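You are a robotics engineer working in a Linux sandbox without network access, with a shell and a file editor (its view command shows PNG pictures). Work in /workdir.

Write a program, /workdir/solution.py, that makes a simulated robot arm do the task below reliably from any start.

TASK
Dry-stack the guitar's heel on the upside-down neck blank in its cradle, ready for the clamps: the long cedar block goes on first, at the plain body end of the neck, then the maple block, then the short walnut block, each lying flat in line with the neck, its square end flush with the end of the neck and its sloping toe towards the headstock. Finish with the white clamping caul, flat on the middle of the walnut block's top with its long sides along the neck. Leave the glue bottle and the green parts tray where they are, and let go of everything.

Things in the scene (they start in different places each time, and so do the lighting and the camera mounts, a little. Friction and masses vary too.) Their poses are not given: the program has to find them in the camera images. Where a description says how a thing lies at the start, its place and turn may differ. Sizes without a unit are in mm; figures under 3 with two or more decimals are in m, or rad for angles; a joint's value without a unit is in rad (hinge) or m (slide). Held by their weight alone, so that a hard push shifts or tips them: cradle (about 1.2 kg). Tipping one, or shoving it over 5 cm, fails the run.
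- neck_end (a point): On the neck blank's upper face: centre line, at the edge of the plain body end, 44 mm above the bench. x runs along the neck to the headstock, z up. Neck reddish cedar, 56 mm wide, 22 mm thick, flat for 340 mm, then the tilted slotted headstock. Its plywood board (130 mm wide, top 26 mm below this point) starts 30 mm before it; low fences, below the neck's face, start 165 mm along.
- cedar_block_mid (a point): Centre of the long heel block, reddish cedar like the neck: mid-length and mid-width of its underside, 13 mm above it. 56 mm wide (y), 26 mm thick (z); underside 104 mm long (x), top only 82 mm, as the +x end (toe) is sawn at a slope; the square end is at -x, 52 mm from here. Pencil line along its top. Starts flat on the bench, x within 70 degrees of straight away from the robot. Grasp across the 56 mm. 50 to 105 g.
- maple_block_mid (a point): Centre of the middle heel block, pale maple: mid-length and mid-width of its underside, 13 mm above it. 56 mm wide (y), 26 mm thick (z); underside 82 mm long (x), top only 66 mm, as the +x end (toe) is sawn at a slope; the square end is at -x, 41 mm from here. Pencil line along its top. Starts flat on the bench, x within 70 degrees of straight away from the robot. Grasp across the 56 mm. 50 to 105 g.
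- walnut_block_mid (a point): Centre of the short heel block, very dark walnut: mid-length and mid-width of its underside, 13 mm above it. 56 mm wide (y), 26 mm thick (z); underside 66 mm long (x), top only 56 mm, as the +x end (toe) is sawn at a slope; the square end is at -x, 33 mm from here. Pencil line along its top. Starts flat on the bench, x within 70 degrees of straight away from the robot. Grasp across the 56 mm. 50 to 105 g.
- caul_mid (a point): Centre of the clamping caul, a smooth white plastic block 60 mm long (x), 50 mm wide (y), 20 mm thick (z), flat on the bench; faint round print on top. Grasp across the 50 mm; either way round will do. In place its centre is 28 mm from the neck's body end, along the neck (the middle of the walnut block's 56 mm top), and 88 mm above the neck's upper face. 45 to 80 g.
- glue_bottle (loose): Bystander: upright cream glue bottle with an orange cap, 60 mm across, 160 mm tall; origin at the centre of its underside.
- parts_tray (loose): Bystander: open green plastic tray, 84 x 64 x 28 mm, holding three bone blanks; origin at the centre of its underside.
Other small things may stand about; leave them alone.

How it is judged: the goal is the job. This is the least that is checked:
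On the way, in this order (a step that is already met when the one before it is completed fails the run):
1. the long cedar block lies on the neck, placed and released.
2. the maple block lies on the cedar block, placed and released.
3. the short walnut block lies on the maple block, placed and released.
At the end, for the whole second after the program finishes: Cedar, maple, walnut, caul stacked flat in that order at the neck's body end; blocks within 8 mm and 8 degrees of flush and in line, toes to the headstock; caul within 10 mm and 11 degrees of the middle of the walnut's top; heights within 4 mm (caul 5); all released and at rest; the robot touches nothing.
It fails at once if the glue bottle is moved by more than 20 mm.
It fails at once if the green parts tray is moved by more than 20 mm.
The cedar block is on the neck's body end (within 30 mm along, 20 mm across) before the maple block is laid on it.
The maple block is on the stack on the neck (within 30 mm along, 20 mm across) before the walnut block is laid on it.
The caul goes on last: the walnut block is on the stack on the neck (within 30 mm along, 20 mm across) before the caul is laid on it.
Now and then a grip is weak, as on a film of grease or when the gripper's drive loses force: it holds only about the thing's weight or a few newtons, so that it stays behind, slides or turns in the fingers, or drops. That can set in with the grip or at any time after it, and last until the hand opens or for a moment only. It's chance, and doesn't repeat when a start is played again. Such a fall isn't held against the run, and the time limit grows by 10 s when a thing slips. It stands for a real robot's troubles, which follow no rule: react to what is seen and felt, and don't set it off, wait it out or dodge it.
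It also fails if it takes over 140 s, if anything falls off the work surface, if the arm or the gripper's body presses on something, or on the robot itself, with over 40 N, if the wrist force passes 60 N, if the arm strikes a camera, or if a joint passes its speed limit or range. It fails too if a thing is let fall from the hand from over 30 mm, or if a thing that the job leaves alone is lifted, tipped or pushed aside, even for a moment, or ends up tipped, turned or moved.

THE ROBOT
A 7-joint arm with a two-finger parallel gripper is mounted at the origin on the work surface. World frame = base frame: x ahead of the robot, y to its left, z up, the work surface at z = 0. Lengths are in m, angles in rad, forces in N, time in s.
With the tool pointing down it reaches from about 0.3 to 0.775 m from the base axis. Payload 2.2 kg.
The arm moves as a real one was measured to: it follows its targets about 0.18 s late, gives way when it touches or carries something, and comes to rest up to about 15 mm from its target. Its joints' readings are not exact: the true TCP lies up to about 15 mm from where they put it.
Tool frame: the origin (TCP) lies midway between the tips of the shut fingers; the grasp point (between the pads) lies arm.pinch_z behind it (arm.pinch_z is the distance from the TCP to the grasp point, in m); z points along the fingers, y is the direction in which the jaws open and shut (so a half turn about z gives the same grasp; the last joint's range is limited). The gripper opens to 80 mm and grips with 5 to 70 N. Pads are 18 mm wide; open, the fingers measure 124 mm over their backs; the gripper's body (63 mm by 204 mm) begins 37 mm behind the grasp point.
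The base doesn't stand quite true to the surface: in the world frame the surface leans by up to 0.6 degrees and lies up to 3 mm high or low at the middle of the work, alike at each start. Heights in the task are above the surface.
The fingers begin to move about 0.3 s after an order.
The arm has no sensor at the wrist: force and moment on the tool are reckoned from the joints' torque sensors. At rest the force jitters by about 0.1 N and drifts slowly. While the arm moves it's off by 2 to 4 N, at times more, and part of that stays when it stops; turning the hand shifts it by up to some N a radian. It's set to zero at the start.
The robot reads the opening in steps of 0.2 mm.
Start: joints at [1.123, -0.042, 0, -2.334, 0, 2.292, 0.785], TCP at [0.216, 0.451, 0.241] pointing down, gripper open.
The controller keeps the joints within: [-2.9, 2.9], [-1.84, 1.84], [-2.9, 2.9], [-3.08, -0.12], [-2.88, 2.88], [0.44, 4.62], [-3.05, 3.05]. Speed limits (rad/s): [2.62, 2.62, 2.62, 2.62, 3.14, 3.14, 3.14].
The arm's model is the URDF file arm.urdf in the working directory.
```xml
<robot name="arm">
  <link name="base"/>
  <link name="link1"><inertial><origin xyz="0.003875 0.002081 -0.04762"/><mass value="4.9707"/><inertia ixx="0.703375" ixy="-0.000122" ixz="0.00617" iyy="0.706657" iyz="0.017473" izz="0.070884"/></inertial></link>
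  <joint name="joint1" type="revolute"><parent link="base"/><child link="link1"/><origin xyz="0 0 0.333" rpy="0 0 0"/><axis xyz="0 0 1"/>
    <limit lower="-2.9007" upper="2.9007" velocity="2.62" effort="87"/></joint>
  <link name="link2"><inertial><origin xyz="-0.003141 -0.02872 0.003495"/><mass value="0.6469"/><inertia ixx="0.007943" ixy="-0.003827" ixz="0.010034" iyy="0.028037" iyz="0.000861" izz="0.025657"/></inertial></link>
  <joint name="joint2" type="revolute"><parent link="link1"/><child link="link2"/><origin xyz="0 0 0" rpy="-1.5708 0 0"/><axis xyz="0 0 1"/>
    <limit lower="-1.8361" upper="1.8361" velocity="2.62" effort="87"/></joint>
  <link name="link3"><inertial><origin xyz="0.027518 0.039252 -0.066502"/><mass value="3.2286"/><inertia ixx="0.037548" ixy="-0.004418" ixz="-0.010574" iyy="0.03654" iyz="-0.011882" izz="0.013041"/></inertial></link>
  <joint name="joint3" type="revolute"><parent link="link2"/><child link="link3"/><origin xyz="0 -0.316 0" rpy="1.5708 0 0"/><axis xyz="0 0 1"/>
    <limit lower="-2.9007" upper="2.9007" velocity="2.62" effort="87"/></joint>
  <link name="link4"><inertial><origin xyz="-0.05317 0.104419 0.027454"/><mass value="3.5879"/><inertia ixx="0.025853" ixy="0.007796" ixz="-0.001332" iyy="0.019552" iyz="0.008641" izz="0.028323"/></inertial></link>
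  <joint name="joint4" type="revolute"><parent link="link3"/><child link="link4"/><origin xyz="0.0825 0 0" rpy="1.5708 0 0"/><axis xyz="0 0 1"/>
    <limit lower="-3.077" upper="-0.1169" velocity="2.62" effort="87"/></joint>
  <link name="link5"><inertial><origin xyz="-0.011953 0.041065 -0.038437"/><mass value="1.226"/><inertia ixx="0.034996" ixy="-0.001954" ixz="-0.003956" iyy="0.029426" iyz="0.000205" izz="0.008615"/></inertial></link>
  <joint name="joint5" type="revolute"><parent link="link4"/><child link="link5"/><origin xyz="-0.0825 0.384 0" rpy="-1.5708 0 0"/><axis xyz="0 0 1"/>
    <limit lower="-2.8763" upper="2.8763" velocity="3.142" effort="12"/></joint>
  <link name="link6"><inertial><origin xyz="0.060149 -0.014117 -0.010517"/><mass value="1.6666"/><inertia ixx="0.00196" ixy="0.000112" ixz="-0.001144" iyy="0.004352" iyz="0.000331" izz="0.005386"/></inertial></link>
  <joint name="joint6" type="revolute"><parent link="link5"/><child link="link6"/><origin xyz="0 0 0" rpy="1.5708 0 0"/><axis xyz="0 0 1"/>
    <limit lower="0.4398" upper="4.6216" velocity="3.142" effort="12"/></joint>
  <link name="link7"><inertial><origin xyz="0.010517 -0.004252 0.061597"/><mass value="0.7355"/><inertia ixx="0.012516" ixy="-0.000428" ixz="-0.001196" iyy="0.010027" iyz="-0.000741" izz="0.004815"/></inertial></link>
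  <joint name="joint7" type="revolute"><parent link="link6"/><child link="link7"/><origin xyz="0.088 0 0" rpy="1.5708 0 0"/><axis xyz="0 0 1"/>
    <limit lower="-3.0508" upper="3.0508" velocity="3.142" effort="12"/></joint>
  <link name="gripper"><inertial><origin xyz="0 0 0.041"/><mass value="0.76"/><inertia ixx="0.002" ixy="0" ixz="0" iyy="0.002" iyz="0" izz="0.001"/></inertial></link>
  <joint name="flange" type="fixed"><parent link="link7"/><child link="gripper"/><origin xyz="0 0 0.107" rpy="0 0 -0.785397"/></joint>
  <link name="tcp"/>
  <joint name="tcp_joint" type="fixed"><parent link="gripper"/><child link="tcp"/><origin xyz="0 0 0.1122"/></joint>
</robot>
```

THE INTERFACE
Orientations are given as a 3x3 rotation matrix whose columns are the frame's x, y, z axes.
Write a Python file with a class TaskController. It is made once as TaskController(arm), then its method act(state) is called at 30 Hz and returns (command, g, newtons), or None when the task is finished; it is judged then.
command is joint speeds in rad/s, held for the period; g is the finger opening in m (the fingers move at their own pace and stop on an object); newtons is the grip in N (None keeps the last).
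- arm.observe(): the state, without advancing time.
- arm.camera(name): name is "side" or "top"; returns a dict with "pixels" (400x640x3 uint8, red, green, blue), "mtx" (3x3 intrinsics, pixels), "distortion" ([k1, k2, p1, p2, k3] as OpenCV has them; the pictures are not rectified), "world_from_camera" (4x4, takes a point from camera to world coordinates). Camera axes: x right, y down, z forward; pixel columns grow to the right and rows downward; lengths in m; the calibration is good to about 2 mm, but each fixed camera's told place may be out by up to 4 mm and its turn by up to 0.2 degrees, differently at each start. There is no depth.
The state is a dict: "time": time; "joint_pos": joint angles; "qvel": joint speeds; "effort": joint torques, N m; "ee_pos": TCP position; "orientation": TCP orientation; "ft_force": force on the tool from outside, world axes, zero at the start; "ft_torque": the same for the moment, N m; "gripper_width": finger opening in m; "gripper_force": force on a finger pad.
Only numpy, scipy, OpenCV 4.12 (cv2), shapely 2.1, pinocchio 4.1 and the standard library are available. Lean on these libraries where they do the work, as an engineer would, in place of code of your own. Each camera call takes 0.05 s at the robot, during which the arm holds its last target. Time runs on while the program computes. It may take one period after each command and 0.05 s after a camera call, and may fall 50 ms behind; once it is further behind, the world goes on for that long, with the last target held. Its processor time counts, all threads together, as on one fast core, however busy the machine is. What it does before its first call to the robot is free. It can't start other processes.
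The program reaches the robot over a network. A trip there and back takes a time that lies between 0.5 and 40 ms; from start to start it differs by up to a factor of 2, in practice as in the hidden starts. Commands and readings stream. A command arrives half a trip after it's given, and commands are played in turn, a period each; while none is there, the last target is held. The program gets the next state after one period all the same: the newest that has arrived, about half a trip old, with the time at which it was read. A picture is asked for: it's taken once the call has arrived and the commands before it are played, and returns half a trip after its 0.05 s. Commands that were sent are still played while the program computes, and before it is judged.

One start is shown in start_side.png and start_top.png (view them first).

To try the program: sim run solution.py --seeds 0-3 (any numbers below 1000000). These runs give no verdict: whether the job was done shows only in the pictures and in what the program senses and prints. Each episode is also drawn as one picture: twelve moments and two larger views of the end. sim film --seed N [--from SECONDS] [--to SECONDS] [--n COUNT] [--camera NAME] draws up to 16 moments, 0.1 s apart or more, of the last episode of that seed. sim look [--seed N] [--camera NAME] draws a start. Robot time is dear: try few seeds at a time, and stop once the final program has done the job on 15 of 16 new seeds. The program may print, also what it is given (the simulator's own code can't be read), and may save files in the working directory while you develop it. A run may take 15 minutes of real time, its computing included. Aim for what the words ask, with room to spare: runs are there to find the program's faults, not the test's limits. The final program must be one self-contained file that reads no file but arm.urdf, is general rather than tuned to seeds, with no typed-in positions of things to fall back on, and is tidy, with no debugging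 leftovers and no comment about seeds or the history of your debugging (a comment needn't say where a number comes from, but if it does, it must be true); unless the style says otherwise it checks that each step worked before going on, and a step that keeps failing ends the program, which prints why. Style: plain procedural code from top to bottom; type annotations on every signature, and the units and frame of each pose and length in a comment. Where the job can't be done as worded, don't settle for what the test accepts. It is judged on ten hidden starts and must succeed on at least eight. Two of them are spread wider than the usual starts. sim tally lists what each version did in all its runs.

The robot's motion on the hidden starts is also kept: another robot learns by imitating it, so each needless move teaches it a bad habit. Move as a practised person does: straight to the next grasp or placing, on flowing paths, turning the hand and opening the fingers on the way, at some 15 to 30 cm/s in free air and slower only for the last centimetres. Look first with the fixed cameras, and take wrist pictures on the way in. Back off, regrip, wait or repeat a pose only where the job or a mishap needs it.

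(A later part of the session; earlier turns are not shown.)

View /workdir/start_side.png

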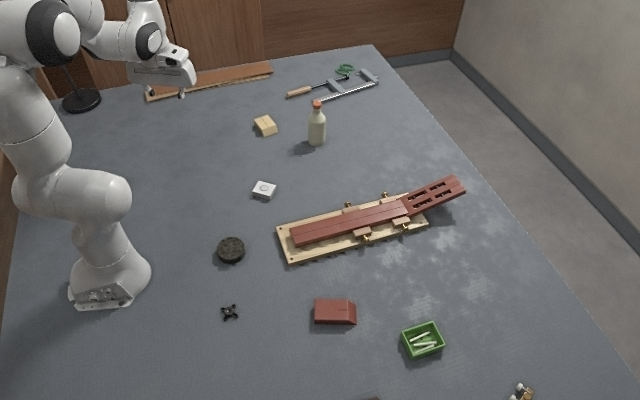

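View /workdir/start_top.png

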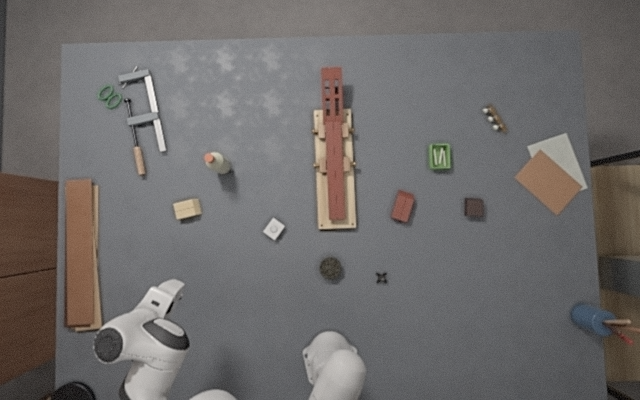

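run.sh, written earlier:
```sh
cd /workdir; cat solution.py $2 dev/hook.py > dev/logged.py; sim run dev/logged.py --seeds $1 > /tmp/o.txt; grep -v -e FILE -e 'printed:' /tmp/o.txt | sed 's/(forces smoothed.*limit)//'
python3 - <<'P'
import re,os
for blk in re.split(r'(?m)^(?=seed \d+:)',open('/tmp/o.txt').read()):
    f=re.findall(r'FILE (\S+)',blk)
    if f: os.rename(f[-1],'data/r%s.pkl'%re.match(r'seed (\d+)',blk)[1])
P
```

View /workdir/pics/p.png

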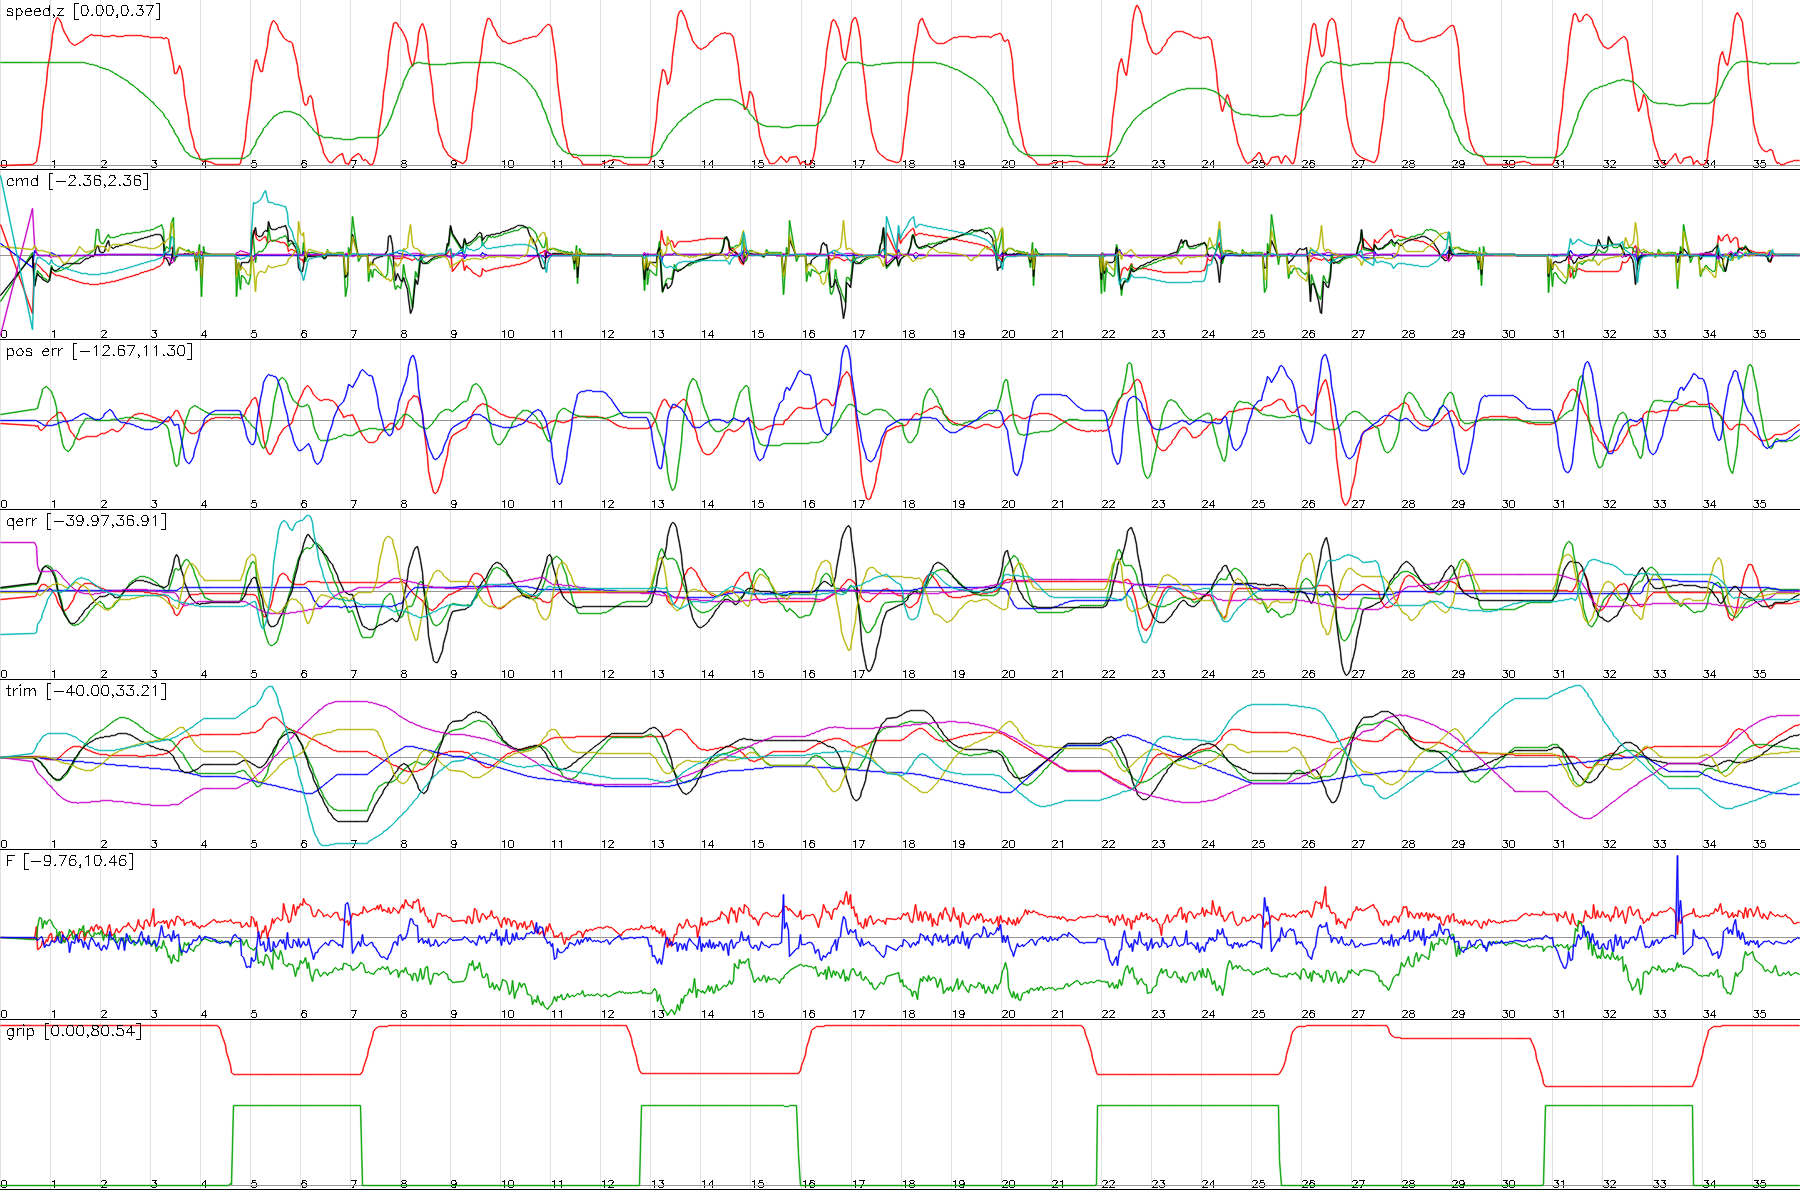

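```bash
cd /workdir; export OMP_NUM_THREADS=1; python3 - <<'E'
s=open('dev/dyn2.py').read()
s=s.replace("shots,log=L('t9')","log=[(l[2],l[0]) for l in L('r0')[1]][:700]")
s=s.replace("V=np.gradient(A","""tq=t.copy();gap=np.flatnonzero(np.diff(t)>.05);tq[gap]=t[gap+1]-1/30
Q=np.insert(Q,gap,np.r_[A[:1],Q][gap],0);tq=np.insert(tq,gap,tq[gap]-1/30)
V=np.gradient(A""").replace("np.interp(T-x[0],t,c)","np.interp(T-x[0],tq,c)")
s=s.replace("out=[];f=0*q","out=[];f=0*q;u=q.copy()").replace("        W=np.linalg.inv","        u=u+(U[:,:,k]-u)*h/(h+abs(X[:,27:28]))\n        W=np.linalg.inv").replace("K,U[:,:,k]-q)","K,u-q)-X[:,28:29]*C[i]")
s=s.replace("np.zeros(7),.1];","np.zeros(7),.1,.03,.5];").replace("np.ones(14)*.5,.1]","np.ones(14)*.5,.1,.02,1]").replace("x0=np.r_[.09","x0=np.r_[.06").replace("x[26:]","x[26:]*1e3").replace("max_nfev=25","max_nfev=18")
open('dev/dyn3.py','w').write(s);open('dev/dyn4.py','w').write(s.replace("'r0'","'r1'"))
E
python3 dev/dyn4.py >/tmp/4 & python3 dev/dyn3.py; wait; cat /tmp/4
```

View /workdir/pics/film_20_1.png

```text
84.61365598767044
[322.15  20.12  30.17   2.62]
[4.27 5.85 0.33 4.91 1.43 2.22 1.07]
[0.55 0.87 0.86 1.   0.95 0.64 0.52]
[-0.3  -0.98 -0.02  0.95 -0.07  0.16 -0.04]
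[  29.3    15.28 1024.17]
[1.78 3.34 1.24 3.02 1.49 4.26 2.18]
94.01752270355675
[331.61  20.93  30.39   2.78]
[ 4.19  5.99 -4.78  5.05  3.11  2.12  1.11]
[0.76 0.96 0.96 1.01 0.87 0.69 0.51]
[-0.4  -1.03 -0.31  0.9   0.    0.13  0.02]
[  52.05    1.86 1099.37]
[1.71 2.57 0.75 2.73 2.09 4.72 3.43]
```

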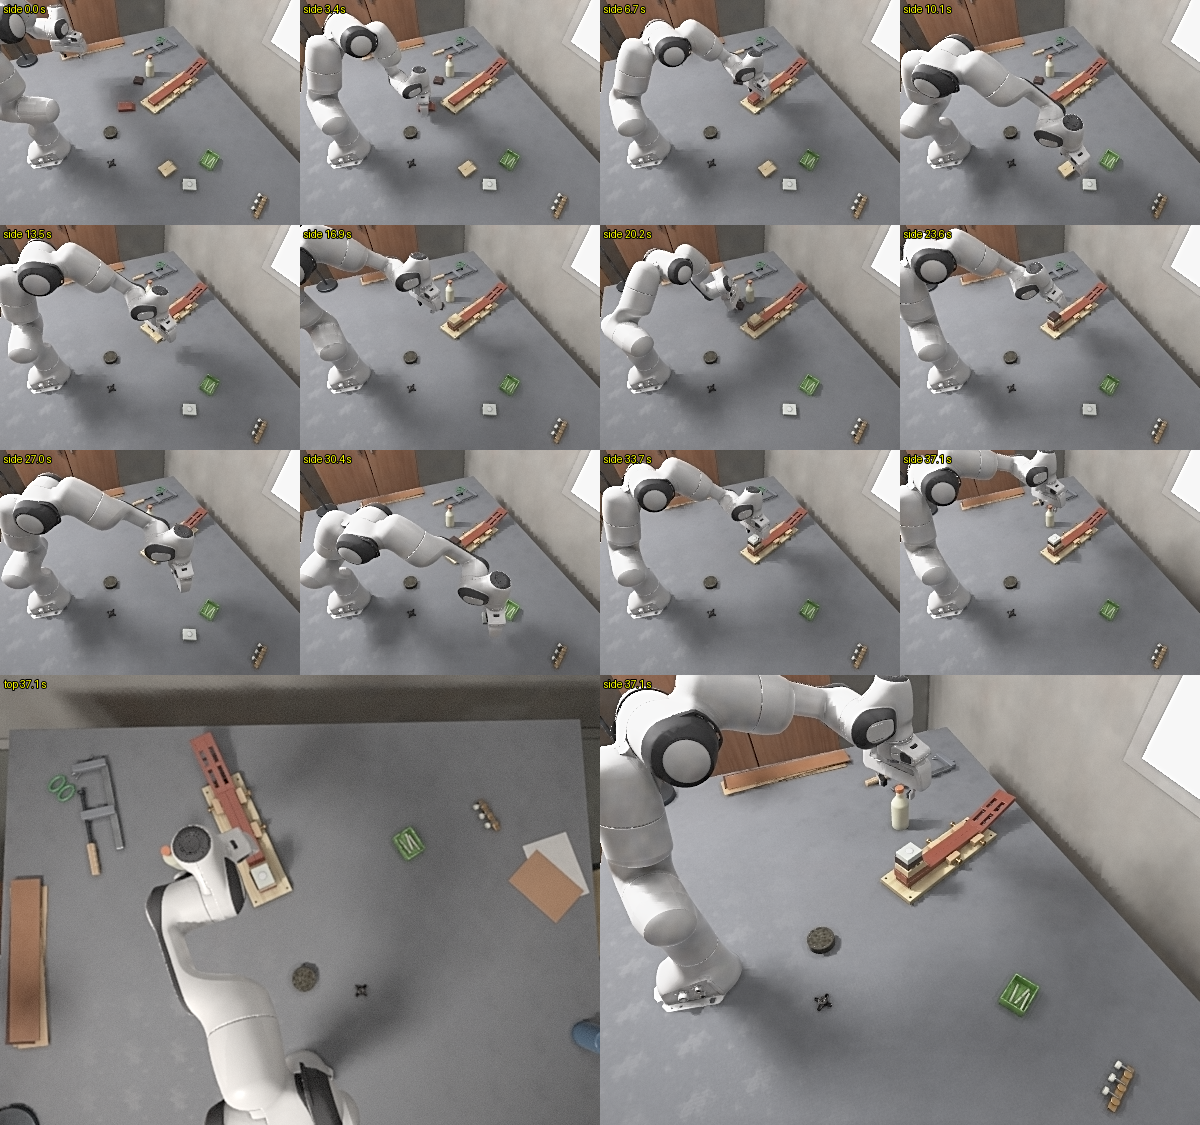

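```bash
cd /workdir; export OMP_NUM_THREADS=1; cat > dev/ed.py <<'E'
import re
P='/workdir/solution.py'
def rep(a,b):
    s=open(P).read();assert s.count(a)==1,(s.count(a),a);open(P,'w').write(s.replace(a,b))
def fn(name,new):
    s=open(P).read();m=re.search(r'(?ms)^def %s\(.*?\n\n\n'%name,s);assert m,name
    open(P,'w').write(s[:m.start()]+(new.strip('\n')+'\n\n\n' if new else '')+s[m.end():])
E
python3 - <<'E'
import sys;sys.path.append('dev')
from ed import *
rep("[3.9, 5.5, 5.8, 5.4, 3.4, 1.9, 1.0]","[4.2, 5.9, 5.0, 5.0, 3.0, 2.1, 1.1]")
rep("[350, 21.8]","[330, 20.5]");rep("[37.5, 3.1]","[30.5, 2.7]")
rep("[0.73, 1.11, 0.8, 0.82, 0.5, 0.62, 0.62])  ","[0.65, 0.95, 0.9, 0.98, 0.85, 0.64, 0.52]) ")
rep("[-0.37, -0.87, 0.3, 0.7, 0.0, 0.09, 0.0]","[-0.35, -0.98, 0.0, 0.9, 0.0, 0.14, 0.0]")
rep("SERVO_DELAY = 0.091","SERVO_DELAY = 0.097")
fn('step','''
G=[2,0,.02,0,2,1.5,.04,3.5]
def step(robot: Robot, stance: Array, feedback: bool = True) -> Steps:
    """Steer for the stance for one period. Without feedback the arm stays soft, for contact."""
    now = robot.state["time"]
    times, aims = zip(*robot.wanted)
    newest = solve_joints(stance, robot.arm.pinch_z, aims[-1] + robot.offsets) - robot.offsets
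    # Working one period behind gives speed and acceleration as central differences.
    aim = aims[-1]
    speed = (newest - aims[-2]) / (2 * PERIOD)
    acceleration = np.clip((newest - 2 * aim + aims[-2]) / PERIOD ** 2, -6, 6)
    due = [np.interp(now - PERIOD - SERVO_DELAY, times, column) for column in np.transpose(aims)]
    error = (due - robot.state["joint_pos"]) * feedback
    robot.trim = np.clip(robot.trim + G[0] * PERIOD * error, -0.04, 0.04)
    # Lead the target by as much as the servo's springs need to drive the wanted motion.
    slope = jacobian(aim)
    spring = np.diag(JOINT_SPRING) + slope.T * TOOL_SPRING @ slope
    damper = np.diag(JOINT_DAMPER) + slope.T * TOOL_DAMPER @ slope
    robot.rub += 0.6 * (np.tanh((speed + 0.02 * acceleration + G[3] * error) / G[2]) - robot.rub)
    torque = (pin.rnea(MODEL, DATA, aim, speed, acceleration) + damper @ speed
              + FRICTION * robot.rub + LOAD + slope[2] * (PIECE_WEIGHT if robot.holding else 0))
    target = aim + np.linalg.solve(spring, torque) + robot.trim + G[1] * error
    command = np.clip((target - robot.target) / PERIOD, -JOINT_SPEED, JOINT_SPEED)
    robot.target = robot.target + command * PERIOD
    robot.stance, robot.wanted = stance, robot.wanted[-8:] + [(now, newest)]
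    yield command, robot.opening, robot.grip
''')
s=open(P).read();a=s.index("    speed: Array = field");b=s.index("    trim: Array");open(P,'w').write(s[:a]+"    rub: Array = field(default_factory=lambda: np.zeros(7))    # share of friction made up for\n"+s[b:])
rep("DATA = MODEL.createData()","MODEL.gravity.setZero()  # the servo bears the arm's own weight\nDATA = MODEL.createData()")
rep("NECK_TOP = 0.044 ","PIECE_WEIGHT = 0.7     # N, about\nNECK_TOP = 0.044 ")
rep('''wanted=[(state["time"], joints)])''','''wanted=[(state["time"], joints)] * 2)''')
rep("offsets=JOINT_OFFSETS.copy()","offsets=np.zeros(7)")
rep('''    robot.offsets = scene.mean[SLOT["joints"]].copy()
    robot.stance = hand_stance(robot, scene)
''','''    robot.stance = stance_at(robot, robot.target)
''')
fn('hand_stance','''
def stance_at(robot: Robot, joints: Array) -> Array:
    """The hand's stance at these joint angles (rad), its yaw unwrapped to the one steered for."""
    tool = tool_frame(joints)
    yaw = robot.stance[3] + wrap(np.arctan2(tool[0, 1], -tool[1, 1]) - robot.stance[3])
    return np.r_[tool[:3, 3] - robot.arm.pinch_z * tool[:3, 2], yaw, -np.arcsin(tool[2, 0])]


def hand_stance(robot: Robot, scene: Scene) -> Array:
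    """The stance that the hand really has."""
    return stance_at(robot, robot.state["joint_pos"] + scene.mean[SLOT["joints"]])
''')
rep('''    ticks = np.linspace(0, times[-1], int(times[-1] / PERIOD) + 2)[1:]
    return np.column_stack([np.interp(ticks, times, column) for column in path.T])
''','''    ticks = np.linspace(0, times[-1], int(times[-1] / PERIOD) + 2)
    stances = np.column_stack([np.interp(ticks, times, column) for column in path.T])
    # Round off the changes of speed, letting the path run on downwards at its arrival speed.
    beyond = path[-1] - np.outer(np.arange(1, 13) * PERIOD * arrival, UP)
    stances = gaussian_filter1d(np.vstack([[path[0]] * 4, stances, beyond]), G[4], axis=0,
                                mode="nearest", radius=5)
    return stances[:-12] if arrival else stances[:-7]
''')
rep("np.sqrt(1.5 * ACCELERATION","np.sqrt(G[5] * ACCELERATION");rep("0.04 + 3.5 * (even","G[6] + G[7] * (even")
E
cat > dev/ms.py <<'E'
from tv2 import *
import pinocchio as pin
def mk(s):
    d=start(s);sc=S.new_scene();V=[S.make_view(sc,n,d[n]) for n in S.CAMERAS];S.survey(sc,*V,d['st']['joint_pos']);return sc,d['st']
def run(sc,st,seed,pl=False):
    rg=np.random.default_rng(seed);fr=S.FRICTION*(1+.12*rg.standard_normal(7));ld=S.LOAD+.08*rg.standard_normal(7);dl=.097+.005*rg.standard_normal();dm=1+.05*rg.standard_normal(7)
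    q=st['joint_pos'].copy();v=0*q;f=0*q;r=S.Robot(Arm,dict(st),np.zeros(5),np.zeros(7),q.copy(),[(0,q.copy())]*2);r.stance=S.stance_at(r,q);E=[];lg=[]
    def job():
        for n in S.PIECES:
            yield from S.follow(r,sc,S.plan_reach(r,sc,n))
            for _ in range(4):yield from S.step(r,r.stance)
            E.append(S.hand_stance(r,sc)-r.stance);r.holding=n
            p=yield from S.carry(r,sc,n)
            while S.hand_stance(r,sc)[2]>p[2]:yield from S.step(r,r.stance-S.TOUCH_SPEED/30*S.UP)
            E.append(S.hand_stance(r,sc)-p);r.holding=None
            for _ in range(12):yield from S.step(r,r.stance,False)
    t=0;T=[-1/30];U=[q.copy()];h=1/120
    for c in job():
        T.append(t);U.append(r.target);lg.append((t,r.wanted[-1][1],q,c[0]))
        J=S.jacobian(q);K=np.diag(S.JOINT_SPRING)+J.T*S.TOOL_SPRING@J;D=np.diag(S.JOINT_DAMPER*dm)+J.T*S.TOOL_DAMPER@J;M=pin.crba(S.MODEL,S.DATA,q)+.04*np.eye(7);W=np.linalg.inv(M+h*D);C=pin.rnea(S.MODEL,S.DATA,q,v,0*v)+J[2]*.9*bool(r.holding);Ua=np.array(U[-8:]).T
        for k in range(4):
            u=np.array([np.interp(t-dl,T[-8:],x) for x in Ua]);v0=W@(M@v+h*(K@(u-q)-ld-C))
            for _ in range(3):
                for j in range(7):f[j]=min(fr[j],max(-fr[j],f[j]-(v0[j]/h+W[j]@f)/W[j,j]))
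            v=v0+h*W@f;q=q+h*v;t+=h
        r.state.update(time=t,joint_pos=q,qvel=v)
    t,Wn,A,Cm=map(np.array,zip(*lg));Wd=np.array([np.interp(t-.13,t,q) for q in Wn.T]).T;P=np.array([S.tool_frame(q)[:3,3] for q in A]);e=P-np.array([S.tool_frame(q)[:3,3] for q in Wd])
    if pl:plot('pics/p.png',t,[('v',np.c_[np.linalg.norm(np.gradient(P,t,axis=0),axis=1),P[:,2]]),('cmd',Cm),('e',e*1e3),('qe',(A-Wd)*1e3)])
    return np.r_[np.sqrt(np.mean(np.square(E),0))*1e3,abs(e).max()*1e3,np.diff(Cm,axis=0).std(),t[-1]]
if __name__=='__main__':
  SC=[mk(s) for s in(0,1,9)]
  for g in eval(sys.argv[1]):
    S.G[:]=g;print(g,np.mean([run(*x,i,i==0) for i,x in enumerate(SC)],0))
E
python3 dev/ms.py '[[i,p,v,k,2.5,1,.03,3] for i in (1,2.5) for p in(0,.4) for v,k in((.02,0),(.02,2),(.04,0),(.04,4),(.01,1))]+[[1.5,.3,.02,2,2.5,1,.03,3]]'
```

View /workdir/pics/p.png

```text
[1, 0, 0.02, 0, 2.5, 1, 0.03, 3] [ 0.83  0.97  0.67  6.36  1.55  3.07  0.1  26.44]
[1, 0, 0.02, 2, 2.5, 1, 0.03, 3] [ 0.57  0.9   0.69  5.49  1.11  3.03  0.1  26.46]
[1, 0, 0.04, 0, 2.5, 1, 0.03, 3] [ 1.26  1.22  0.8   6.51  1.88  3.45  0.09 26.46]
[1, 0, 0.04, 4, 2.5, 1, 0.03, 3] [ 0.89  1.    0.88  4.95  1.76  3.1   0.09 26.49]
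[1, 0, 0.01, 1, 2.5, 1, 0.03, 3] [ 0.48  0.86  0.66  5.18  1.04  3.13  0.11 26.46]
[1, 0.4, 0.02, 0, 2.5, 1, 0.03, 3] [ 0.62  0.69  0.57  4.28  1.13  3.11  0.1  26.43]
[1, 0.4, 0.02, 2, 2.5, 1, 0.03, 3] [ 0.51  0.67  0.63  3.74  1.08  3.05  0.1  26.46]
[1, 0.4, 0.04, 0, 2.5, 1, 0.03, 3] [ 1.03  0.95  0.78  4.42  1.46  3.4   0.09 26.47]
[1, 0.4, 0.04, 4, 2.5, 1, 0.03, 3] [ 0.77  0.78  0.81  3.91  1.57  3.17  0.09 26.48]
[1, 0.4, 0.01, 1, 2.5, 1, 0.03, 3] [ 0.4   0.62  0.52  3.71  0.95  3.07  0.11 26.43]
[2.5, 0, 0.02, 0, 2.5, 1, 0.03, 3] [ 0.85  0.89  0.74  4.4   0.83  4.42  0.1  26.47]
[2.5, 0, 0.02, 2, 2.5, 1, 0.03, 3] [ 0.67  0.8   0.74  3.81  0.9   4.14  0.1  26.48]
[2.5, 0, 0.04, 0, 2.5, 1, 0.03, 3] [ 1.22  0.96  1.05  4.55  1.37  4.74  0.09 26.5 ]
[2.5, 0, 0.04, 4, 2.5, 1, 0.03, 3] [ 0.87  0.79  1.04  3.77  1.35  4.22  0.09 26.52]
[2.5, 0, 0.01, 1, 2.5, 1, 0.03, 3] [ 0.56  0.82  0.62  3.73  0.89  4.02  0.11 26.48]
[2.5, 0.4, 0.02, 0, 2.5, 1, 0.03, 3] [ 0.67  0.69  0.65  2.6   1.02  4.51  0.1  26.48]
[2.5, 0.4, 0.02, 2, 2.5, 1, 0.03, 3] [ 0.59  0.62  0.66  2.21  0.97  4.17  0.1  26.48]
[2.5, 0.4, 0.04, 0, 2.5, 1, 0.03, 3] [ 1.01  0.8   0.89  2.73  1.39  4.77  0.09 26.48]
[2.5, 0.4, 0.04, 4, 2.5, 1, 0.03, 3] [ 0.78  0.66  0.87  2.59  1.29  4.47  0.09 26.48]
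[2.5, 0.4, 0.01, 1, 2.5, 1, 0.03, 3] [ 0.44  0.61  0.58  2.23  0.8   3.96  0.11 26.48]
[1.5, 0.3, 0.02, 2, 2.5, 1, 0.03, 3] [ 0.56  0.74  0.67  3.52  1.11  3.48  0.1  26.48]
```

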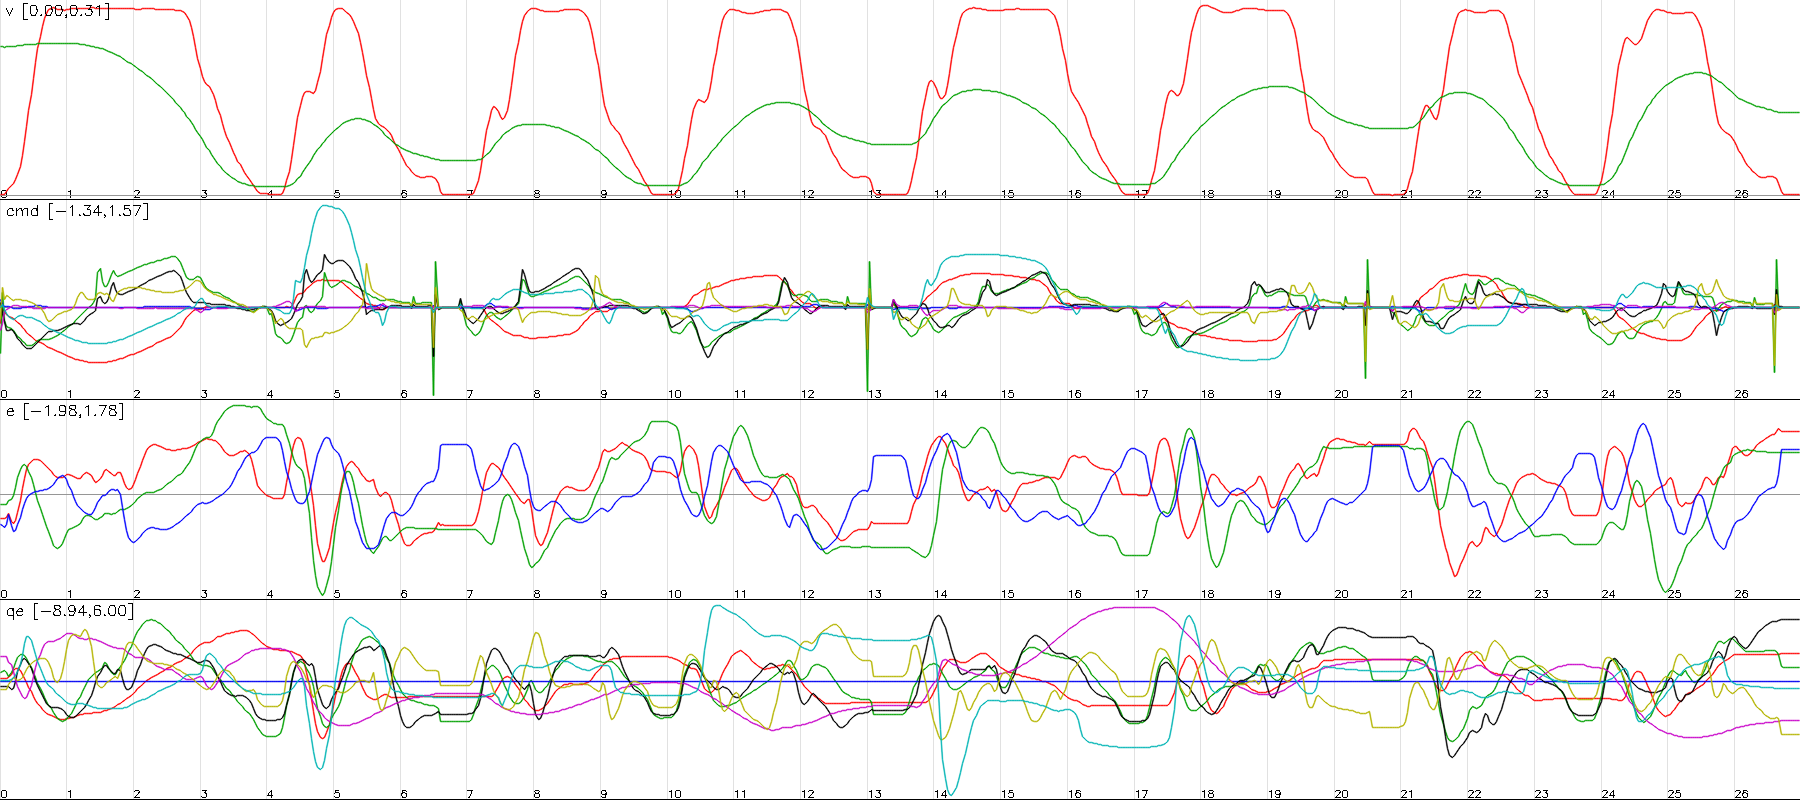

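```bash
cd /workdir; export OMP_NUM_THREADS=1; python3 - <<'E'
import sys;sys.path.append('dev')
from ed import *
rep("G=[2,0,.02,0,2,1.5,.04,3.5]\n","");rep("G[5] * ","")
for i,v in {0:1.5,1:.4,2:.015,3:1.5,4:2.5,6:.03,7:3}.items():rep(f"G[{i}]",str(v))
rep("PERIOD ** 2, -6, 6)","PERIOD ** 2, -6, 6) * feedback")
rep('''    frame: Array       # world from camera
''','''    frame: Array       # world from camera
    foreign: dict[str, Array] = field(default_factory=dict)  # kept by foreign_colour
''')
rep('''def match(mean''','''def foreign_colour(view: View, name: str) -> Array:
    """An image that is 1 where the colour can't be the piece's, and 0 where it can."""
    if name not in view.foreign:
        red, yellow, bright = tints(cv2.GaussianBlur(view.rgb, (3, 3), 0.6))
        if name == "caul":
            own = (np.abs(red) < 0.08) & (yellow < 0.1)
        elif name == "maple":
            own = (yellow > 0.04) & (red > -0.03) & (red < 1.6 * yellow) | (bright > 1.8)
        else:
            own = (red > 0.025) & (red > 0.8 * yellow) & ((red * bright < 0.25) | (name == "cedar"))
        view.foreign[name] = cv2.GaussianBlur(np.float32(~own), (5, 5), 0.8)
    return view.foreign[name]


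def match(mean''')
rep('''    if name != "caul":
        pencil''','''    inside = FACE_POINTS @ pixels[:, FACES]
    foreign = sample(foreign_colour(view, name), inside) * in_picture(view, inside)
    score -= 0.12 * np.sum(foreign.mean(2) * np.maximum(area, 0), 1)
    if name != "caul":
        pencil''')
rep("ridge / (ridge + 0.05)","ridge / (ridge + 0.05) * in_picture(view, pencil).all(1)")
rep('''# Each edge: its two''','''# Nine points spread over a face, as weights of its corners.
FACE_POINTS = np.array([[u * v, (1 - u) * v, (1 - u) * (1 - v), u * (1 - v)]
                        for u in (0.15, 0.5, 0.85) for v in (0.15, 0.5, 0.85)])
# Each edge: its two''')
rep('''        for score, spot in search(scene.mean, top, name, rest, rough[:2], 0.009, rough[2] + turns, 6):
            if in_picture(side, project(scene.mean, side, np.r_[spot[:2], 0.02]), -8):
''','''        both = in_picture(side, project(scene.mean, side, np.r_[rough[:2], 0.02]), 0)
        yaws = rough[2] + turns
        for score, spot in search(scene.mean, top, name, rest, rough[:2], 0.009, yaws, 6):
            if both:
''')
fn('check_seated','''
def check_seated(scene: Scene, views: list[View], name: str, slack: float) -> None:
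    """Raise a mishap unless the views show the piece on its seat, to within slack (m)."""
    seat, heading = seat_frame(scene, name), scene.mean[SLOT["neck"]][2]
    yaws = heading + grid(np.arange(2 if name == "caul" else 4) * np.pi / 2, [-0.1, 0, 0.1]).sum(1)
    errors = []
    for view in views:
        fits = search(scene.mean, view, name, scene.rest[name], seat[:2, 3], 0.009, yaws, 2)
        # The edges beneath the piece make rival fits, so these have to win clearly.
        score, spot = refine(scene.mean, view, name, scene.rest[name], np.r_[seat[:2, 3], heading])
        if fits[0][0] > 1.15 * score:
            score, spot = fits[0]
        errors.append(np.r_[(spot[:2] - seat[:2, 3]) @ seat[:2, :2], wrap(spot[2] - heading)])
        print(name, view.name, round(score), round(fits[0][0]), (errors[-1]*[1000,1000,57]).round(1))#DBG
        if score < LEAST_SCORE:
            raise Mishap(f"the {name} piece is not to be seen on its seat")
    along, across, turn = np.abs(np.mean(errors, axis=0))
    if np.hypot(along, across) > slack or turn > np.radians(5):
        raise Mishap(f"the {name} piece lies {np.hypot(along, across) * 1000:.0f} mm and "
                     f"{np.degrees(turn):.0f} degrees off its seat")


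def move_on(robot: Robot, scene: Scene, cameras: list[View], name: str,
            following: str | None) -> Steps:
    """Go from a placed piece to the grasp of the following one; give back views of the first.

    The pictures are taken at the last point of the way where the arm doesn't hide the piece.
    """
    points = transform(frame_of(scene, name), corners(name))
    if following:
        stances = plan_reach(robot, scene, following)
        joints, last, clear = robot.wanted[-1][1], 0, []
        for i in range(len(stances), 0, -3)[::-1]:
            joints = solve_joints(stances[i - 1], robot.arm.pinch_z, joints)
            seeing = [view.name for view in cameras if in_sight(scene, view, joints, points)]
            if seeing:
                last, clear = i, seeing
        if clear:
            last += round(SERVO_DELAY / PERIOD)
            print('glance',last,len(stances),clear)#DBG
            yield from follow(robot, scene, stances[:last])
            if last < len(stances):
                views = [look(robot, scene, clear[-1])]
                yield from follow(robot, scene, stances[last:])
                return views
            return [look(robot, scene, camera) for camera in clear]
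    yield from follow(robot, scene, plan_lookout(robot, scene, cameras[-1:], points))
    views = [look(robot, scene, cameras[-1].name)]
    if following:
        yield from follow(robot, scene, plan_reach(robot, scene, following))
    return views


def open_fingers(robot: Robot) -> Steps:
    """Open the fingers, and wait until they are clear of any piece."""
    robot.holding, robot.opening = None, FULL_OPENING
    began = robot.state["time"]
    while robot.state["gripper_width"] < 0.064:
        if robot.state["time"] > began + 3:
            raise JobError("the fingers don't open")
        yield from step(robot, robot.stance, feedback=False)


def recover(robot: Robot, scene: Scene, first: list[View], name: str) -> Steps:
    """x"""
    yield from open_fingers(robot)
    points = grid(*[v + np.r_[-0.07, 0.07] for v in robot.stance[:2]], [0.01])
    yield from follow(robot, scene, plan_lookout(robot, scene, first, points))
    views = [look(robot, scene, "top", 3), look(robot, scene, "side")]
    raise JobError("todo")
''')
rep('''    while robot.state["gripper_width"] < PIECES[name][2] + 0.01:
        if robot.state["time"] > began + 3:
            raise JobError("the fingers don't open")
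        yield from step(robot, rest, feedback=False)
''','''    yield from open_fingers(robot)
''')
rep('''    began = robot.state["time"]
    rest = robot''','''    print('touch',name,((hand_stance(robot, scene)-place)*1000).round(1))#DBG
    rest = robot''')
rep("REACH = (","LEAST_SCORE = 12.0     # px of sure edge that a view must show of a piece\nREACH = (")
rep("best, best_spot = 10.0, None","best, best_spot = LEAST_SCORE, None")
fn('do_job','''
def do_job(robot: Robot) -> Steps:
    """The whole job."""
    scene = new_scene()
    first = [look(robot, scene, "top", 4), look(robot, scene, "side")]
    survey(scene, *first, robot.state["joint_pos"])
    robot.stance = stance_at(robot, robot.target)
    order = list(PIECES)
    for name, following in zip(order, order[1:] + [None]):
        for attempt in range(TRIES):
            try:
                if attempt or name == order[0]:
                    yield from follow(robot, scene, plan_reach(robot, scene, name))
                yield from settle(robot, scene)
                yield from grip(robot, scene, name)
                place = yield from carry(robot, scene, name)
                yield from set_down(robot, scene, name, place)
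                views = yield from move_on(robot, scene, first, name, following)
                check_seated(scene, views, name, 0.005)
                break
            except Mishap as mishap:
                print(f"At {robot.state['time']:.1f} s {mishap}.")
                yield from recover(robot, scene, first, name)
        else:
            raise JobError(f"the {name} piece isn't in its place after {TRIES} tries")
    print("The heel is stacked.")
''')
rep("LEAST_SCORE = ","TRIES = 5              # for each piece\nLEAST_SCORE = ")
E
python3 dev/tv2.py 'range(16)' | sed -E 's/ g *-?[0-9]+ p[^|]*//g'; bash dev/run.sh 2-9 | grep -v drawn;  python3 dev/pl.py 4
```

View /workdir/pics/p.png

```text
0 t=0.85 bottle[0.68 0.36] n=201|ced y  23|map y -77|wal y -54|cau y  24
1 t=0.79 bottle[0.67 0.38] n=203|ced y -17|map y  16|wal y -35|cau y 156
2 t=0.83 bottle[0.7  0.41] n=247|ced y -49|map y -24|wal y -14|cau y  96
3 t=1.09 bottle[0.7  0.34] n=280|ced y -41|map y   4|wal y  50|cau y 137
4 t=0.78 bottle[0.69 0.39] n=245|ced y -41|map y -15|wal y -40|cau y 163
5 t=0.88 bottle[0.7  0.33] n=235|ced y -47|map y -53|wal y  34|cau y 103
6 t=0.59 bottle[0.68 0.39] n=239|ced y  -6|map y  28|wal y  22|cau y 111
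7 t=0.66 bottle[0.69 0.37] n=271|ced y  57|map y -26|wal y   7|cau y  71
8 t=0.80 bottle[0.71 0.38] n=213|ced y -25|map y -53|wal y -17|cau y  59
9 t=0.78 bottle[0.71 0.38] n=262|ced y  70|map y -55|wal y  34|cau y  89
10 t=0.62 bottle[0.65 0.42] n=221|ced y  69|map y -32|wal y  86|cau y  11
11 t=0.70 bottle[0.69 0.41] n=185|ced y -72|map y  -9|wal y  58|cau y  55
12 t=1.07 bottle[0.71 0.42] n=268|ced y -60|map y  20|wal y   1|cau y  99
13 t=0.94 bottle[0.69 0.38] n=265|ced y -82|map y  21|wal y  -4|cau y 164
14 t=1.00 bottle[0.66 0.34] n=205|ced y  25|map y -55|wal y -25|cau y  22
15 t=0.64 bottle[0.69 0.36] n=135|ced y  -4|map y  62|wal y  81|cau y  90
seed 2: ran (14.71 s, 0.43 s of it while the program computed)
  peaks : {'wrist_N': 5.75, 'joint_speed': 0.46}
    touch cedar [-0.7  0.7  0.1 -0.3  1. ]
    glance 79 76 ['top']
    cedar top 41 41 [-1.390e+01  1.000e-01 -1.791e+02]
    At 10.8 s the cedar piece lies 14 mm and 180 degrees off its seat.
    Stopping: todo.
seed 3: ran (33.32 s, 1.24 s of it while the program computed)
  peaks : {'wrist_N': 7.15, 'joint_speed': 0.38}
    touch cedar [-0.7 -0.4  0.9 -0.4  0.5]
    glance 82 79 ['top', 'side']
    cedar top 35 35 [ 0.4 -1.1  0.4]
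    cedar side 66 66 [-0.2 -2.6 -0.3]
    touch maple [-0.2  0.  -2.6 -1.4 -3.8]
    glance 95 92 ['top']
    maple top 39 39 [-0.9 -0.8  0.4]
    touch walnut [0.5 0.2 2.  1.2 0.9]
    glance 88 85 ['top', 'side']
    walnut top 29 30 [ 0.9 -1.5 -2.1]
    walnut side 51 51 [ 1.6 -0.6 -1.6]
    touch caul [ 0.4 -0.  -2.3 -0.6  0.6]
    caul side 53 53 [-0.7 -1.  -1. ]
    The heel is stacked.
seed 4: ran (30.57 s, 0.86 s of it while the program computed)
  peaks : {'wrist_N': 6.51, 'joint_speed': 0.36}
    touch cedar [-0.2  0.3  1.7 -1.1 -1.5]
    glance 81 78 ['top', 'side']
    cedar top 47 47 [-0.4 -0.2  1. ]
    cedar side 69 69 [-0.8 -1.6  0. ]
    touch maple [-0.4  0.2 -1.6 -1.4 -2.7]
    glance 79 76 ['top', 'side']
    maple top 35 35 [-0.3 -0.4 -0.7]
    maple side 62 62 [-0.4 -1.  -0.6]
    touch walnut [ 0.9 -0.7 -0.4  3.3 -2.6]
    glance 87 84 ['top']
    walnut top 33 33 [ 3.9 -0.6  1. ]
    At 25.9 s no firm grip on the caul piece: 56 mm, 37 N.
    Stopping: todo.
seed 5: ran (32.97 s, 0.74 s of it while the program computed)
  peaks : {'wrist_N': 7.02, 'joint_speed': 0.38}
    touch cedar [-0.4  0.2 -2.7  2.4  1. ]
    glance 83 80 ['top', 'side']
    cedar top 43 43 [1.8 0.4 1. ]
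    cedar side 57 57 [0.6 2.  0.7]
    touch maple [ 0.4  0.1  0.8 -0.4 -3.7]
    glance 70 67 ['top', 'side']
    maple top 29 29 [-1.3  0.4  0.4]
    maple side 50 50 [-1.5 -0.5  1.6]
    touch walnut [-0.  -1.  -0.1 -3.   0.6]
    glance 89 86 ['top']
    walnut top 37 37 [ 1.4 -1.4  4.1]
    touch caul [ 1.1  0.3 -5.   0.1 -0.9]
    caul side 49 49 [1.8 0.6 2. ]
    The heel is stacked.
seed 6: ran (31.3 s, 0.72 s of it while the program computed)
  peaks : {'wrist_N': 6.67, 'joint_speed': 0.63}
    touch cedar [-0.6  0.3 -1.8 -0.9  0.7]
    glance 93 90 ['top']
    cedar top 41 41 [-0.5 -0.5  0. ]
    touch maple [ 0.1  0.4  1.5  1.6 -1.4]
    glance 83 80 ['top']
    maple top 41 41 [ 0.9 -0.7  0.7]
    touch walnut [-0.3  0.1  1.   1.7  1.9]
    glance 78 75 ['top', 'side']
    walnut top 35 35 [ 0.7 -0.8 -1. ]
    walnut side 52 52 [ 1.6 -0.3  0.9]
    touch caul [ 0.3 -0.4 -2.  -0.2 -0.5]
    caul side 37 37 [ 1.2 -1.  -1.3]
    The heel is stacked.
seed 7: ran (31.32 s, 0.71 s of it while the program computed)
  peaks : {'wrist_N': 6.68, 'joint_speed': 0.3}
    touch cedar [-0.9  0.2 -0.2  0.3  1.1]
    glance 82 79 ['top', 'side']
    cedar top 34 34 [-2.9  0.3  1. ]
    cedar side 52 53 [-3.  -1.   0.4]
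    touch maple [-1.1  0.2  1.   2.6  0.3]
    glance 80 77 ['top']
    maple top 38 38 [ 0.5 -0.9 -1.3]
    touch walnut [ 0.6  0.2  1.5  0.3 -1.4]
    glance 91 88 ['top', 'side']
    walnut top 28 28 [ 2.9 -0.9  2. ]
    walnut side 49 49 [0.4 0.8 1.3]
    touch caul [ 0.3 -0.1 -2.9  1.3  1.6]
    caul side 51 51 [-0.4  0.4  1.3]
    The heel is stacked.
seed 8: ran (34.5 s, 0.88 s of it while the program computed)
  peaks : {'wrist_N': 6.78, 'joint_speed': 0.6}
    touch cedar [-0.3 -0.  -0.5  3.3  0.2]
    glance 72 69 ['top', 'side']
    cedar top 44 44 [ 0.9  0.2 -0.4]
    cedar side 36 36 [ 1.1 -1.1 -0.7]
    touch maple [-0.8 -0.4  1.   2.1  0.3]
    glance 108 105 ['top', 'side']
    maple top 41 41 [-0.3 -0.5  1.3]
    maple side 52 52 [0.6 0.5 1.1]
    touch walnut [ 1.1  0.4 -1.2  1.5 -2.1]
    glance 89 86 ['top', 'side']
    walnut top 37 37 [1.  0.5 0. ]
    walnut side 38 38 [ 2.1  0.9 -0.4]
    touch caul [ 0.6 -0.3 -0.4  1.6  0.8]
    caul side 48 48 [ 0.8  0.3 -0.3]
    The heel is stacked.
seed 9: ran (34.03 s, 0.67 s of it while the program computed)
  peaks : {'wrist_N': 7.28, 'joint_speed': 0.48}
    touch cedar [-0.7  0.4  0.2  1.9  1.7]
    glance 105 102 ['top', 'side']
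    cedar top 38 38 [ 0.7 -1.3  1. ]
    cedar side 50 50 [-0.7 -1.  -2.1]
    touch maple [ 0.4 -0.1 -1.2 -0.5 -2.8]
    glance 81 78 ['top', 'side']
    maple top 35 35 [2.  0.2 1.1]
    maple side 72 72 [-0.2 -0.8  0. ]
    touch walnut [ 1.  -0.  -0.8  1.2 -1.5]
    glance 84 81 ['top', 'side']
    walnut top 38 38 [ 0.1 -2.2  2.1]
    walnut side 37 37 [ 0.7 -0.3  0.4]
    touch caul [ 0.2  0.  -1.   0.5  1. ]
    caul side 42 42 [ 0.1 -0.5 -1.9]
    The heel is stacked.
8 run
[('plan_reach:cedar', 0.0), ('grip:cedar', 3.7), ('carry:cedar', 4.4), ('set_down:cedar', 7.4), ('plan_reach:maple', 8.1), ('check_seated:cedar', 10.7), ('grip:maple', 10.9), ('carry:maple', 11.6), ('set_down:maple', 14.0), ('plan_reach:walnut', 14.9), ('check_seated:maple', 17.4), ('grip:walnut', 17.6), ('carry:walnut', 18.3), ('set_down:walnut', 20.7), ('plan_reach:caul', 21.5), ('check_seated:walnut', 24.4), ('grip:caul', 24.4), ('recover:caul', 25.9), ('plan_lookout:', 26.4)]
[(0.0, 0.67), (3.7, 0.03), (7.8, 0.04), (10.7, 0.11), (10.9, 0.04), (14.6, 0.04), (17.4, 0.09), (17.7, 0.04), (21.2, 0.05), (21.5, 0.15), (24.4, 0.06), (24.5, 0.04), (26.4, 0.05)]
```

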